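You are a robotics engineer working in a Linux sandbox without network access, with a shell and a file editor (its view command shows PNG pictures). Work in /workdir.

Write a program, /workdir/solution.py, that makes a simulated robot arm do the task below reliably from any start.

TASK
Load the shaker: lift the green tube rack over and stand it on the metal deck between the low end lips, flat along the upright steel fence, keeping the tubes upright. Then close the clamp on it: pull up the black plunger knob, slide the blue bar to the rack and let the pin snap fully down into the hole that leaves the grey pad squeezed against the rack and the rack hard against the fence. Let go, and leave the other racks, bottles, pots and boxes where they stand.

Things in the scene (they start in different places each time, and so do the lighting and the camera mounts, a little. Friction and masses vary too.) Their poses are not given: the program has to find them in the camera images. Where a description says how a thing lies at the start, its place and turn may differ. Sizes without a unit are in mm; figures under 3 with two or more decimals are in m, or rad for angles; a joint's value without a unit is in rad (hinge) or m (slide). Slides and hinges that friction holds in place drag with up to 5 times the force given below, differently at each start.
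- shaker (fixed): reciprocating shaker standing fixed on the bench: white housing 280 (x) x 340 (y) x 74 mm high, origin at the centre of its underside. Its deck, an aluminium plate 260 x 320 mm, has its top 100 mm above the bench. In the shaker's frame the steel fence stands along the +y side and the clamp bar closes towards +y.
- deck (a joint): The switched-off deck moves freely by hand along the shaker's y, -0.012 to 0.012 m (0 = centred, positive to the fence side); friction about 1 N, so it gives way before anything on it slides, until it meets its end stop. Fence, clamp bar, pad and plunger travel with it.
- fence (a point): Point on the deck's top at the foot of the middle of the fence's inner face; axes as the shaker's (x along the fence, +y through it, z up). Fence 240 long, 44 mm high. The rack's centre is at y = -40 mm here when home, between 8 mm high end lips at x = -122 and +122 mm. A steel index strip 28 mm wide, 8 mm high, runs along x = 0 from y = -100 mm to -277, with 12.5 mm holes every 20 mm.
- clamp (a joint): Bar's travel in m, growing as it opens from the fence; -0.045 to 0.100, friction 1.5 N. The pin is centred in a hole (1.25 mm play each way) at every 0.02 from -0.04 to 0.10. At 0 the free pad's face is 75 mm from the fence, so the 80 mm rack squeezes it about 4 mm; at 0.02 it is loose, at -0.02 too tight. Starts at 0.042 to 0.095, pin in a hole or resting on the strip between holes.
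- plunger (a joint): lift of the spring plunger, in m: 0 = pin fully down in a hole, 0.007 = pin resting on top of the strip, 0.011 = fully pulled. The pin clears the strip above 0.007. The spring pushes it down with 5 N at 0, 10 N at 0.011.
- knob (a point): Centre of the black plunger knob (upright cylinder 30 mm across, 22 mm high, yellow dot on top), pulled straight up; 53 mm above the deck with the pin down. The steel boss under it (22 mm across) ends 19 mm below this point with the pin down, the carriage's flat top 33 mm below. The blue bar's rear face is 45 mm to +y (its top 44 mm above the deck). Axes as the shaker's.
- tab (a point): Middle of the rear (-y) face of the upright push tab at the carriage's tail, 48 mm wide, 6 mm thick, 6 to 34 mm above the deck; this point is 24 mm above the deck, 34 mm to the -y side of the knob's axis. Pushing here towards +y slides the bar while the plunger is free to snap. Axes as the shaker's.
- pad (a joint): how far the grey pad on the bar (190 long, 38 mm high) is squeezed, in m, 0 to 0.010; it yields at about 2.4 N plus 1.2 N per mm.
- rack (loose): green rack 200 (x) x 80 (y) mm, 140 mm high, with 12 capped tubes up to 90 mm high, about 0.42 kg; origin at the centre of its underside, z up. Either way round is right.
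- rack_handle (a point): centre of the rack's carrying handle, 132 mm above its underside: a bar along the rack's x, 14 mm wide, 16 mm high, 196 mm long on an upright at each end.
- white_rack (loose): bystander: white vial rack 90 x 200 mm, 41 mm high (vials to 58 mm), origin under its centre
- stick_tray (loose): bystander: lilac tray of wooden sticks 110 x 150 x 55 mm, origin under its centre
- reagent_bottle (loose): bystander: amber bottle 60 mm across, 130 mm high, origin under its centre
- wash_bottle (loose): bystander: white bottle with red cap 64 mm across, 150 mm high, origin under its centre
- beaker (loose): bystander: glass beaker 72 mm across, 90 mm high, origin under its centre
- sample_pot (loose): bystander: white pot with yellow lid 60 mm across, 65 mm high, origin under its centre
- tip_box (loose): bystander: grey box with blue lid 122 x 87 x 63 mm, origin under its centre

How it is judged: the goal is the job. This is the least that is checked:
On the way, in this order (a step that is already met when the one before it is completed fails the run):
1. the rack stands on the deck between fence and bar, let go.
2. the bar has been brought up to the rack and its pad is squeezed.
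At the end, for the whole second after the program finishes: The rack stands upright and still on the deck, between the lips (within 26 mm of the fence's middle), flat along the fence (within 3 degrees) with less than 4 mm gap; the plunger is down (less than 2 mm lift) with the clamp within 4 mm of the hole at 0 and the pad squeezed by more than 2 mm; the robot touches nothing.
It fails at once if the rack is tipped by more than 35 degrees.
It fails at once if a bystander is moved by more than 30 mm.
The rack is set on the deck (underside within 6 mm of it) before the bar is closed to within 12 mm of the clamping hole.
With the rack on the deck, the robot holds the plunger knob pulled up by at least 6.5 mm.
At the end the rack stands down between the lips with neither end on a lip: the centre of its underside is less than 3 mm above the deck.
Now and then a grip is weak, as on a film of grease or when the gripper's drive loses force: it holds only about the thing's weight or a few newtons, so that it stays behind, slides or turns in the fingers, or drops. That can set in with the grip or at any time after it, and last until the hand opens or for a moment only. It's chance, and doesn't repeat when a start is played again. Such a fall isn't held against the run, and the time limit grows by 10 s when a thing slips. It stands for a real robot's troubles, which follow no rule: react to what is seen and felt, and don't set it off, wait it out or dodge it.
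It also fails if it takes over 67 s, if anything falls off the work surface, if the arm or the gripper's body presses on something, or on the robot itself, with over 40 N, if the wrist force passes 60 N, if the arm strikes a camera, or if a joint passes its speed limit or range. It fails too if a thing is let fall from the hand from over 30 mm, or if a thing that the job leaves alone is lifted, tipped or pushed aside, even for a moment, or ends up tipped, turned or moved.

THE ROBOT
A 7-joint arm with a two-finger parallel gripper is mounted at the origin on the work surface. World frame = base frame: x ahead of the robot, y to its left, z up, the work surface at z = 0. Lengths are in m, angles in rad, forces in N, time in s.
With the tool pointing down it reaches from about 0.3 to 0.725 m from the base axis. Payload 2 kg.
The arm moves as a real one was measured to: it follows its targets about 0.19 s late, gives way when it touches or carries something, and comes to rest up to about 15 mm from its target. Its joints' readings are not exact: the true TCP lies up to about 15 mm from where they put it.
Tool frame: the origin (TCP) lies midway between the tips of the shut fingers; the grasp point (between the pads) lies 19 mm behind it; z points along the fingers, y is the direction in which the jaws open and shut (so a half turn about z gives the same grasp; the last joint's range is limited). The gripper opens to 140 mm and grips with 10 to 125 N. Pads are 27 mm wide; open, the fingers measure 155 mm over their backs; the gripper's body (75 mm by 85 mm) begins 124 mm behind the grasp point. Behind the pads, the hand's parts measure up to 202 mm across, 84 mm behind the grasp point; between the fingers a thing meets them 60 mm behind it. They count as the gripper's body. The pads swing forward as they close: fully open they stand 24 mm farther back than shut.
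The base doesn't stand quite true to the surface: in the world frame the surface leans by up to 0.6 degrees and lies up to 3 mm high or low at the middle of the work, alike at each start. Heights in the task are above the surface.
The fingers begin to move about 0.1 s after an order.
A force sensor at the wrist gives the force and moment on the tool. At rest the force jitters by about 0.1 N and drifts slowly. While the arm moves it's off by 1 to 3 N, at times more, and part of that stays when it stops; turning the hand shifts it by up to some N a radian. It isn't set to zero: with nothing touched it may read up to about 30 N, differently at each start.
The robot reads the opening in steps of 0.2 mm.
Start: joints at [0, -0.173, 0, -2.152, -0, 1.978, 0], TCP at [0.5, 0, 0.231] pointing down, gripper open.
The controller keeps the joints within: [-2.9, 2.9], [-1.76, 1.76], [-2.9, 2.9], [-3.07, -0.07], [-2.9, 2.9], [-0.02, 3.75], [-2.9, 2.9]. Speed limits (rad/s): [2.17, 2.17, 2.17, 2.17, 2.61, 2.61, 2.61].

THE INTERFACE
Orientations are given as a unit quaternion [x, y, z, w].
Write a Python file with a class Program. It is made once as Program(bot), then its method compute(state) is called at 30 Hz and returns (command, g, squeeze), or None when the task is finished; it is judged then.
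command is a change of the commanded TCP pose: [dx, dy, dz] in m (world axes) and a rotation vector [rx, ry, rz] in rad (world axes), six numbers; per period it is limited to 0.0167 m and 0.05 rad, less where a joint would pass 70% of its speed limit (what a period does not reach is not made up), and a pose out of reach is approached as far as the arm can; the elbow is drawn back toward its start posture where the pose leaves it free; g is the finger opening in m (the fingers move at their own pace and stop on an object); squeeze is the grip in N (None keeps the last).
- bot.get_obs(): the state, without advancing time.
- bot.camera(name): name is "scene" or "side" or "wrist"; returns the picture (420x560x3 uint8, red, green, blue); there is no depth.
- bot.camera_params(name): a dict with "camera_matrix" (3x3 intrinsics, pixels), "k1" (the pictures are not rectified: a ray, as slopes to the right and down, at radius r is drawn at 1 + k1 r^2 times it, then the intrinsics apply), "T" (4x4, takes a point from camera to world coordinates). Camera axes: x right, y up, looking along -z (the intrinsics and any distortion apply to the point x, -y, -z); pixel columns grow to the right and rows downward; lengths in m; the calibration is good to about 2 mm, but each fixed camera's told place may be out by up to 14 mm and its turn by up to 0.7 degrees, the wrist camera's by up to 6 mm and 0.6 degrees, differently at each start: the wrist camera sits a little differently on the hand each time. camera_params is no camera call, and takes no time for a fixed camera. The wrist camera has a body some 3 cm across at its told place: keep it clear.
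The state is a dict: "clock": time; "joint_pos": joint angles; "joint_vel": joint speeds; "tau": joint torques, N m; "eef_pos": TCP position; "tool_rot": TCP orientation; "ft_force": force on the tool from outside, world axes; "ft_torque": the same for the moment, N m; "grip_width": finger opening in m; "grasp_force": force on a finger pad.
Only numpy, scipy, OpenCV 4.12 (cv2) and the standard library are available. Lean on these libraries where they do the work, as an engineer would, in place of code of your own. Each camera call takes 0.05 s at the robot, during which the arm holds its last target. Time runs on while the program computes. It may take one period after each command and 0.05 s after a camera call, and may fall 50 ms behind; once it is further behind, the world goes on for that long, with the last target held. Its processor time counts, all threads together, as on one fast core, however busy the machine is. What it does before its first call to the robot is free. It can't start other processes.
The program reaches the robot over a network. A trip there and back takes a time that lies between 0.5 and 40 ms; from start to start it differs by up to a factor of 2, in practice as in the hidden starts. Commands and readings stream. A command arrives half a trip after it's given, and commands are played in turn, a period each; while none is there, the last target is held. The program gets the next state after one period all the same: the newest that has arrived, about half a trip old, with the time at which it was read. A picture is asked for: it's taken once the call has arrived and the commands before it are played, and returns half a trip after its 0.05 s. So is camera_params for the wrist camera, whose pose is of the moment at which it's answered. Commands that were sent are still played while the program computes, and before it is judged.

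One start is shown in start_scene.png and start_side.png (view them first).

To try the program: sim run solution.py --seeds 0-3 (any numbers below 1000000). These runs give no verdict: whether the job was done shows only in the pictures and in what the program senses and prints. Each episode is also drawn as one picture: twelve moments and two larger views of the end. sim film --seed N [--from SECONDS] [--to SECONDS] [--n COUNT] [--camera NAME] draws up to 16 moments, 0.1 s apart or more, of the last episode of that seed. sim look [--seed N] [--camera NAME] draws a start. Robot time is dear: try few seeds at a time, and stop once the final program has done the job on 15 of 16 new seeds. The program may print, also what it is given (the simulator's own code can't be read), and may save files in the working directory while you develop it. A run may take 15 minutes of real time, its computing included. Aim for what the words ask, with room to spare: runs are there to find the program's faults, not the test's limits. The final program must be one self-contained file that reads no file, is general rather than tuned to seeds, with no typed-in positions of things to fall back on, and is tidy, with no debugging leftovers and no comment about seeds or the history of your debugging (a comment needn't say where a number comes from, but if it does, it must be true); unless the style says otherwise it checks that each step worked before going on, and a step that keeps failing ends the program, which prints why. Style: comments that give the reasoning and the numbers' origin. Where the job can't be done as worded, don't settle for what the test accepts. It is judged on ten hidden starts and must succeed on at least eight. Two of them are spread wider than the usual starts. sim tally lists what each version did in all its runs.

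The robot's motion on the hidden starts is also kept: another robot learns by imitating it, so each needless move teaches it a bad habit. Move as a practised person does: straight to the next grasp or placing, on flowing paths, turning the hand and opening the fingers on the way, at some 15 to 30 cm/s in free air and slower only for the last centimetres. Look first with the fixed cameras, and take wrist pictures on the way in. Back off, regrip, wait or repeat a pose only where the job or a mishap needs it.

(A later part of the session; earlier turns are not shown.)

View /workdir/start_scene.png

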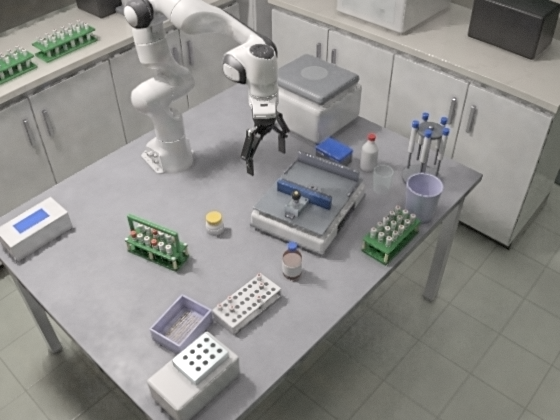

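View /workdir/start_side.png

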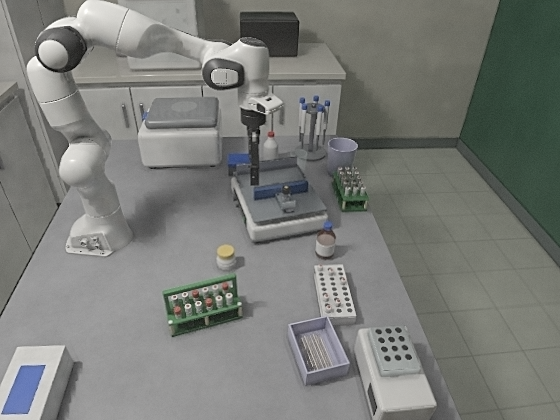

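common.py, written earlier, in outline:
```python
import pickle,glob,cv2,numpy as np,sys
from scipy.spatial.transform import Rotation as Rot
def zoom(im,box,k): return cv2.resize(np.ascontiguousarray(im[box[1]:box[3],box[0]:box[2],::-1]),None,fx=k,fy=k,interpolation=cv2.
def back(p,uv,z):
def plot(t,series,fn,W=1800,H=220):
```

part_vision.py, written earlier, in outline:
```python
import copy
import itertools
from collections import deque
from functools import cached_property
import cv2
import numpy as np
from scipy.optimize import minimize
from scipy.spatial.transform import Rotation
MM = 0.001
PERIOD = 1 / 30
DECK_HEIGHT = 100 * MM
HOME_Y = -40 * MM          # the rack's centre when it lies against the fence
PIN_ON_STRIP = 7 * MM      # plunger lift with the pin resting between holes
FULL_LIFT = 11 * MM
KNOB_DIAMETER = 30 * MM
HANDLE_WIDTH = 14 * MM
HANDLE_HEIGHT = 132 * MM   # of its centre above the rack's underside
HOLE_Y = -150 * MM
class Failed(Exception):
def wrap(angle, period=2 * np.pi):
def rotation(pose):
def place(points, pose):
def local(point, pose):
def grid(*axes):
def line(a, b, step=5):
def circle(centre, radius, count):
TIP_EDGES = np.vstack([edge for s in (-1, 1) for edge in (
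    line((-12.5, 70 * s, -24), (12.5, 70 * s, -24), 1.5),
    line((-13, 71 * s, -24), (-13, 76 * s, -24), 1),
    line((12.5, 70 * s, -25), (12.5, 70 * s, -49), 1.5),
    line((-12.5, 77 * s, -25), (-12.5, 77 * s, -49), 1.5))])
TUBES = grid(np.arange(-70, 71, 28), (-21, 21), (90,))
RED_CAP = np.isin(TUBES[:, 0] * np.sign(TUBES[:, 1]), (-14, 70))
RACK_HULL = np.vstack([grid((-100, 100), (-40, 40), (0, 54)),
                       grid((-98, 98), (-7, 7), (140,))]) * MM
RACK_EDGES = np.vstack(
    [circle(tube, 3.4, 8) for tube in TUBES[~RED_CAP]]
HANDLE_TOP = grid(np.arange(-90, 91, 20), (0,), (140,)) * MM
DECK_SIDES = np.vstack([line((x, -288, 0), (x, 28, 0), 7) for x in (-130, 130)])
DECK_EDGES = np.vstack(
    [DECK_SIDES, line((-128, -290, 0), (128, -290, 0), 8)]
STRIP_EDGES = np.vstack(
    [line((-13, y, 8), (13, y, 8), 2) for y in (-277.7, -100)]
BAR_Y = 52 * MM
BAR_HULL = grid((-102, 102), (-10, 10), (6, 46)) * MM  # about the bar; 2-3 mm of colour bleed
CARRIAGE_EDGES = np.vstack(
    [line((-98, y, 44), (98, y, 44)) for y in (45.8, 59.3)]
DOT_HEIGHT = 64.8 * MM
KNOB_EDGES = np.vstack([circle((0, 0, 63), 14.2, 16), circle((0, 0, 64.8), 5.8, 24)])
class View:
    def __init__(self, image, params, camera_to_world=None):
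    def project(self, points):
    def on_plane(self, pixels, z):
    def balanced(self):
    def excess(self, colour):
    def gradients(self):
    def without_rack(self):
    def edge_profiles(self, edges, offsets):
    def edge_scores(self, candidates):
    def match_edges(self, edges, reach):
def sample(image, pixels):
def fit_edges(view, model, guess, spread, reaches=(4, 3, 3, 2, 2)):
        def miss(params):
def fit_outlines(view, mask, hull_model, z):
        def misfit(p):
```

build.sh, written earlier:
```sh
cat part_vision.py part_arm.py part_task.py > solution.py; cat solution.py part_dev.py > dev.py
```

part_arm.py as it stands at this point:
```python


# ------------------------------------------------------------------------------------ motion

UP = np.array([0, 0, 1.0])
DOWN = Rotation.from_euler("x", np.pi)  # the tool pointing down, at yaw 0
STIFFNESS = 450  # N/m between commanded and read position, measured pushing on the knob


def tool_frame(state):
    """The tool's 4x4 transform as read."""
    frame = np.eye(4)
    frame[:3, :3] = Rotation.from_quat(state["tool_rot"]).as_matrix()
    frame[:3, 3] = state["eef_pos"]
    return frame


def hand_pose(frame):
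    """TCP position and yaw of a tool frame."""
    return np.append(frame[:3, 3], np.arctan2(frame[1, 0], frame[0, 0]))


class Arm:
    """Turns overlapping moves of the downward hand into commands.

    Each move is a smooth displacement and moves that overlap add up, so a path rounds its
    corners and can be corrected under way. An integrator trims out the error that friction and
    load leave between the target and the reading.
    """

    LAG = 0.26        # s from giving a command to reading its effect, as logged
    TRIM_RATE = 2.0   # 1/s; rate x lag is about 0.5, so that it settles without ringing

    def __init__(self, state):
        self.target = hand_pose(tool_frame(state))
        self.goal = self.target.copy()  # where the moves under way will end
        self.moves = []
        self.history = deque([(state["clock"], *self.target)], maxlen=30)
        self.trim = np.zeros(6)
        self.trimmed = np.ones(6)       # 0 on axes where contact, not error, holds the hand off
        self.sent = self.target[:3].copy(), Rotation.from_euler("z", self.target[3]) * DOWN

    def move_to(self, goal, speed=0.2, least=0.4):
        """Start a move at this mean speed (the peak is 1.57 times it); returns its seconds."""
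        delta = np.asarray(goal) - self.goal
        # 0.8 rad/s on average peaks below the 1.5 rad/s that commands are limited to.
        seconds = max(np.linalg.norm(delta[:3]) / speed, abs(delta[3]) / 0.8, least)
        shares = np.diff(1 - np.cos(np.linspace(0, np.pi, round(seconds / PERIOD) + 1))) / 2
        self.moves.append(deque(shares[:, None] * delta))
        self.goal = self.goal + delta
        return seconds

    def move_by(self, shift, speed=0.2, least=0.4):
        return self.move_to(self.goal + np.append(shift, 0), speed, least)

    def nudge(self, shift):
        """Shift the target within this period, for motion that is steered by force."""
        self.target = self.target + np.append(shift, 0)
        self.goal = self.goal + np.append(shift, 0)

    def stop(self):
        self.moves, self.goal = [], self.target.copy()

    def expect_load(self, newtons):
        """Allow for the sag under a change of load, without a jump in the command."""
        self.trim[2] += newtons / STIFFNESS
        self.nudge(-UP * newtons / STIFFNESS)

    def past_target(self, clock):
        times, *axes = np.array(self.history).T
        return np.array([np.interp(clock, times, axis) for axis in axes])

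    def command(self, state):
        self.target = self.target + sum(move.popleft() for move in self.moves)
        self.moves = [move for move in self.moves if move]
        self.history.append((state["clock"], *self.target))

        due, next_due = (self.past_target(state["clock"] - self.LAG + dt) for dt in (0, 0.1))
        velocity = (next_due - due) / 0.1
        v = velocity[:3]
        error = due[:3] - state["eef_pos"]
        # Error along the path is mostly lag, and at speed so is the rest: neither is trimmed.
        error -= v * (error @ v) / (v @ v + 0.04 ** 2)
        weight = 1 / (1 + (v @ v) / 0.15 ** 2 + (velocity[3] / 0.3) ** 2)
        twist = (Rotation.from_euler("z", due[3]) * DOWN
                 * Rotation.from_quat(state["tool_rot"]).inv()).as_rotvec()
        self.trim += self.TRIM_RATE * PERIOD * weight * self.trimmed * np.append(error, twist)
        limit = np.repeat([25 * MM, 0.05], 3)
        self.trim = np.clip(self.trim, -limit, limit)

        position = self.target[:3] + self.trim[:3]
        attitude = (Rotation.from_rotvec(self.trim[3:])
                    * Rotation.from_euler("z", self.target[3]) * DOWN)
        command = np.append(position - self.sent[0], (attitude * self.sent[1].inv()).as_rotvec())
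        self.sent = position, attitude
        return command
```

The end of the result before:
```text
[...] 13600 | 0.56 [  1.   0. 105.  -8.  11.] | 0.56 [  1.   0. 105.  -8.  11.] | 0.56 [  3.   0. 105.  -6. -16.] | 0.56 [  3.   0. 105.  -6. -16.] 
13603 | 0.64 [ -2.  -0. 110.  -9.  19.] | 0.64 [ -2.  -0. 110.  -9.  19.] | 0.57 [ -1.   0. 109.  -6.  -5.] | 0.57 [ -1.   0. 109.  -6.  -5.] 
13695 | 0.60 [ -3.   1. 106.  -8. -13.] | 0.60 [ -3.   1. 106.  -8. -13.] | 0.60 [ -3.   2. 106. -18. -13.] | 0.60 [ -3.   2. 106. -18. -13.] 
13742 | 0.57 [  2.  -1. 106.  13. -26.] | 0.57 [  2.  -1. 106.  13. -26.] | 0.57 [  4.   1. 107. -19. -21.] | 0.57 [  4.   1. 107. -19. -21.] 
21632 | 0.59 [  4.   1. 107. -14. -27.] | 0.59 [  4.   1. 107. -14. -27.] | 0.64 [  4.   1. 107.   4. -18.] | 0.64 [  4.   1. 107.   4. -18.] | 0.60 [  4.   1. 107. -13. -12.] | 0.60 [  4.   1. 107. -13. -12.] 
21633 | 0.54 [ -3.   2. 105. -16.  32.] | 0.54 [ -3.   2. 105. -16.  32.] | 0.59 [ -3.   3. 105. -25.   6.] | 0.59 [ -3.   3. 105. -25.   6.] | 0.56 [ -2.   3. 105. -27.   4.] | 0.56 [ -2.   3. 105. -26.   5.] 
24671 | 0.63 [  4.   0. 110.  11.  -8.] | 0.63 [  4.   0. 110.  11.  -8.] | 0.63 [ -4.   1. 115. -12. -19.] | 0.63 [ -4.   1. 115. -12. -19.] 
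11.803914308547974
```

```bash
cd /workdir; python3 - <<'E'
def rep(a,b):
    global s
    assert a in s,a
    s=s.replace(a,b)
s=open('part_arm.py').read()
rep('''        # 0.8 rad/s on average peaks below the 1.5 rad/s that commands are limited to.
        seconds = max(np.linalg.norm(delta[:3]) / speed, abs(delta[3]) / 0.8, least)
''','''        # Commands are cut at 1.5 rad/s for the hand and at 1.8 for the last joint, which also
        # makes up for the base's swing. Means of 0.85 and 1.0 rad/s peak below that.
        swing = np.arctan2(goal[1], goal[0]) - np.arctan2(self.goal[1], self.goal[0])
        seconds = max(np.linalg.norm(delta[:3]) / speed, abs(delta[3]) / 0.85,
                      abs(delta[3] - swing) / 1.0, least)
''')
open('part_arm.py','w').write(s)
from common import *
import part_vision as pv
from part_vision import *
for i,d in enumerate(D):
    V=[View(*d[c]) for c in ('scene','side')]
    r=[sorted(round(f[0],2) for f in fit_outlines(v,cv2.morphologyEx((v.excess('blue')>.09).astype(np.uint8),cv2.MORPH_CLOSE,np.ones((7,19),np.uint8)),BAR_HULL,.1))[:2] for v in V]
    b=find_coarsely(V,"blue",.09,(7,19),BAR_HULL,[.1],.42)
    br=[]
    for t in (0,np.pi):
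        w=np.append(b[:3],wrap(b[3],np.pi)+t);c=np.append(place([0,-BAR_Y,0],w),w[3]);a=grid(*[np.arange(-20,21,5)]*2,(55,))*MM
        br.append([int(np.percentile(sample(v.balanced[2],v.project(place(a,c))[None]),15)) for v in V])
    print(i,np.array(r,object).tolist(),br)
E
sh build.sh; mk(){ (cat dev.py; echo "MODE=$2"; cat inj.py) > $1; }
mk i2.py "{'carry':-.62}"; mk i3.py "{'low':.085}"; sim run i2.py --seeds 10; sim run i3.py --seeds 14
```

```text
0 [[np.float64(0.17), np.float64(0.44)], [np.float64(0.16), np.float64(0.51)]] [[75, 31], [174, 54]]
1 [[np.float64(0.11), np.float64(0.39)], [np.float64(0.12), np.float64(0.56)]] [[62, 39], [146, 67]]
2 [[np.float64(0.08), np.float64(0.47)], [np.float64(0.25), np.float64(0.52)]] [[48, 28], [160, 82]]
3 [[np.float64(0.13), np.float64(0.45)], [np.float64(0.11), np.float64(0.5)]] [[46, 31], [128, 23]]
4 [[np.float64(0.11), np.float64(0.38)], [np.float64(0.12), np.float64(0.47)]] [[54, 25], [173, 150]]
5 [[np.float64(0.13), np.float64(0.43)], [np.float64(0.14), np.float64(0.52)]] [[54, 45], [103, 85]]
6 [[np.float64(0.08), np.float64(0.39)], [np.float64(0.08), np.float64(0.51)]] [[55, 42], [131, 84]]
7 [[np.float64(0.11), np.float64(0.42)], [np.float64(0.07), np.float64(0.49)]] [[57, 17], [154, 61]]
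8 [[np.float64(0.21), np.float64(0.46)], [np.float64(0.09), np.float64(0.55)]] [[78, 60], [157, 128]]
9 [[np.float64(0.11), np.float64(0.41)], [np.float64(0.09), np.float64(0.53)]] [[67, 52], [195, 92]]
10 [[np.float64(0.22), np.float64(0.41)], [np.float64(0.1), np.float64(0.49)]] [[94, 66], [178, 135]]
11 [[np.float64(0.16), np.float64(0.45)], [np.float64(0.1), np.float64(0.54)]] [[55, 66], [139, 125]]
12 [[np.float64(0.13), np.float64(0.46)], [np.float64(0.14), np.float64(0.52)]] [[74, 55], [118, 114]]
13 [[np.float64(0.12), np.float64(0.46)], [np.float64(0.09), np.float64(0.57)]] [[51, 30], [154, 136]]
14 [[np.float64(0.14), np.float64(0.39)], [np.float64(0.18), np.float64(0.54)]] [[75, 32], [136, 61]]
15 [[np.float64(0.16), np.float64(0.4)], []] [[55, 40], [142, 121]]
seed 10: ran (23.67 s, 0.21 s of it while the program computed)
  peaks (forces smoothed over 0.04 s; joint_speed as a share of its limit): {'wrist_N': 15.83, 'joint_speed': 0.32}
  printed:
     0.29 shaker (365, 0.68) [ 570.7  -22.2  104.1 -173.8  -27.1    1.6] d[  2.3 -41.    4.1  37.7] q 91.7 (guess 68.0) lift 7.0
     2.58 rack [(186, 0.69), (186, 0.69), (186, 0.69)] [ 437.8 -444.1    3.5 -140.6  -29.7    7.9] d[ -6.5 -32.9   3.5  -6.6]
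     3.74 grip rack err [ 4.4 -0.9 -0.9  3.9] w 12.1
     INJECT 5.275
    Attempt 1 at load_rack: the rack slipped out of the fingers.
     7.49 rack [(195, 0.73), (195, 0.73), (196, 0.73)] [ 461.5 -296.6    4.    -3.2  -27.1    3.3] d[ -3.1 -36.2   4.   62.5]
     8.81 grip rack err [-1.5 -1.2 -0.6  0.9] w 12.1
     11.97 rack [(157, 0.59), (157, 0.59), (158, 0.59)] [ 598.   154.2  196.7 -156.5    3.    -3.9] d[2.4 0.  0.1 4.7]
     12.00 shaker (302, 0.55) [ 574.2  -26.4  106.9 -179.9  -28.3   -2.3] d[ 3.5 -4.1  2.8 -6.1] q 92.8 (guess 91.7) lift 7.0
     13.59 rack [(163, 0.61), (163, 0.61), (164, 0.61)] [ 616.   170.5  104.  -183.   -10.9   -8.5] d[ 5.5 -2.5  2.6  3.6]
     15.53 shaker (325, 0.6) [ 569.   -22.7  105.9 -172.6  -27.3    0.4] d[-5.2  3.7 -1.   7.3] q 91.7 (guess 92.8) lift 7.0
     16.56 grip knob err [-3.6  2.8  2.4  2.5] w 26.5
     18.73 shaker (283, 0.53) [ 584.8   49.2  102.7 -169.4  -23.1   -4.1] d[ 3.4  1.1 -1.3  3.3] q 22.2 (guess 19.9) lift 11.0
     19.19..20.82 seat q0 12.6 travel 28.7 drop 9.6 push 3.9->12.2
     22.28 shaker (353, 0.63) [ 591.3   81.4  102.  -172.3  -21.3   -5.6] d[ 0.1 -5.7  0.1 -3. ] q 0.8 (guess 0.0) lift 0.0
    The rack is on the deck and the clamp is locked on it.
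    log 25820
seed 10 drawn, picture: /workdir/pics/film_37_10.png
1 run
seed 14: ran (18.38 s, 0.17 s of it while the program computed)
  peaks (forces smoothed over 0.04 s; joint_speed as a share of its limit): {'wrist_N': 18.13, 'joint_speed': 0.56}
  printed:
     0.25 shaker (333, 0.62) [601.3   7.5 101.3 181.9 -19.3   5.7] d[ 14.2 -14.    1.3  15. ] q 72.5 (guess 68.0) lift 7.0
     2.40 rack [(226, 0.84), (226, 0.84), (226, 0.84)] [ 416.6 -392.6    2.8 1049.8  -18.9    4.9] d[  2.  -13.6   2.8 -10.9]
     3.43 grip rack err [ 1.3 -1.9 -1.9  1.9] w 12.3
     7.15 rack [(145, 0.54), (145, 0.54), (144, 0.54)] [566.2 166.7 200.4 204.3 -10.    4.8] d[ 2.2 -0.4  4.1 -0.1]
     7.18 shaker (285, 0.53) [603.6   4.4 106.9 171.2 -19.9   3.3] d[  2.3  -3.1   5.7 -10.6] q 72.4 (guess 72.5) lift 7.0
     INJECT 7.2833
    Attempt 1 at load_rack: the rack slipped out of the fingers.
     9.16 rack [(224, 0.84), (225, 0.84), (223, 0.83)] [566.6 175.7 103.8 194.6 -11.6 -20. ] d[ 22.2 -17.    3.8   0.8]
     10.43 shaker (329, 0.62) [600.5   8.8 102.1 179.7 -20.1   0.7] d[-3.1  4.3 -4.9  8.5] q 72.6 (guess 72.4) lift 7.0
     11.43 grip knob err [-1.3  1.5  1.1  0.8] w 26.8
     13.45 shaker (248, 0.46) [593.7  62.2 100.9 185.5 -16.5  -1.1] d[ 2.8  0.8 -0.1  5.8] q 31.4 (guess 19.1) lift 11.0
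     14.18..15.55 seat q0 12.8 travel 18.2 drop 9.1 push 6.4->16.2
     16.99 shaker (345, 0.61) [588.1  90.8 101.1 181.7 -16.3  -3.7] d[ 1.2 -7.6  0.8 -3.9] q 0.1 (guess 0.0) lift 0.0
    The rack is on the deck and the clamp is locked on it.
    log 26777
seed 14 drawn, picture: /workdir/pics/film_38_14.png
1 run
```

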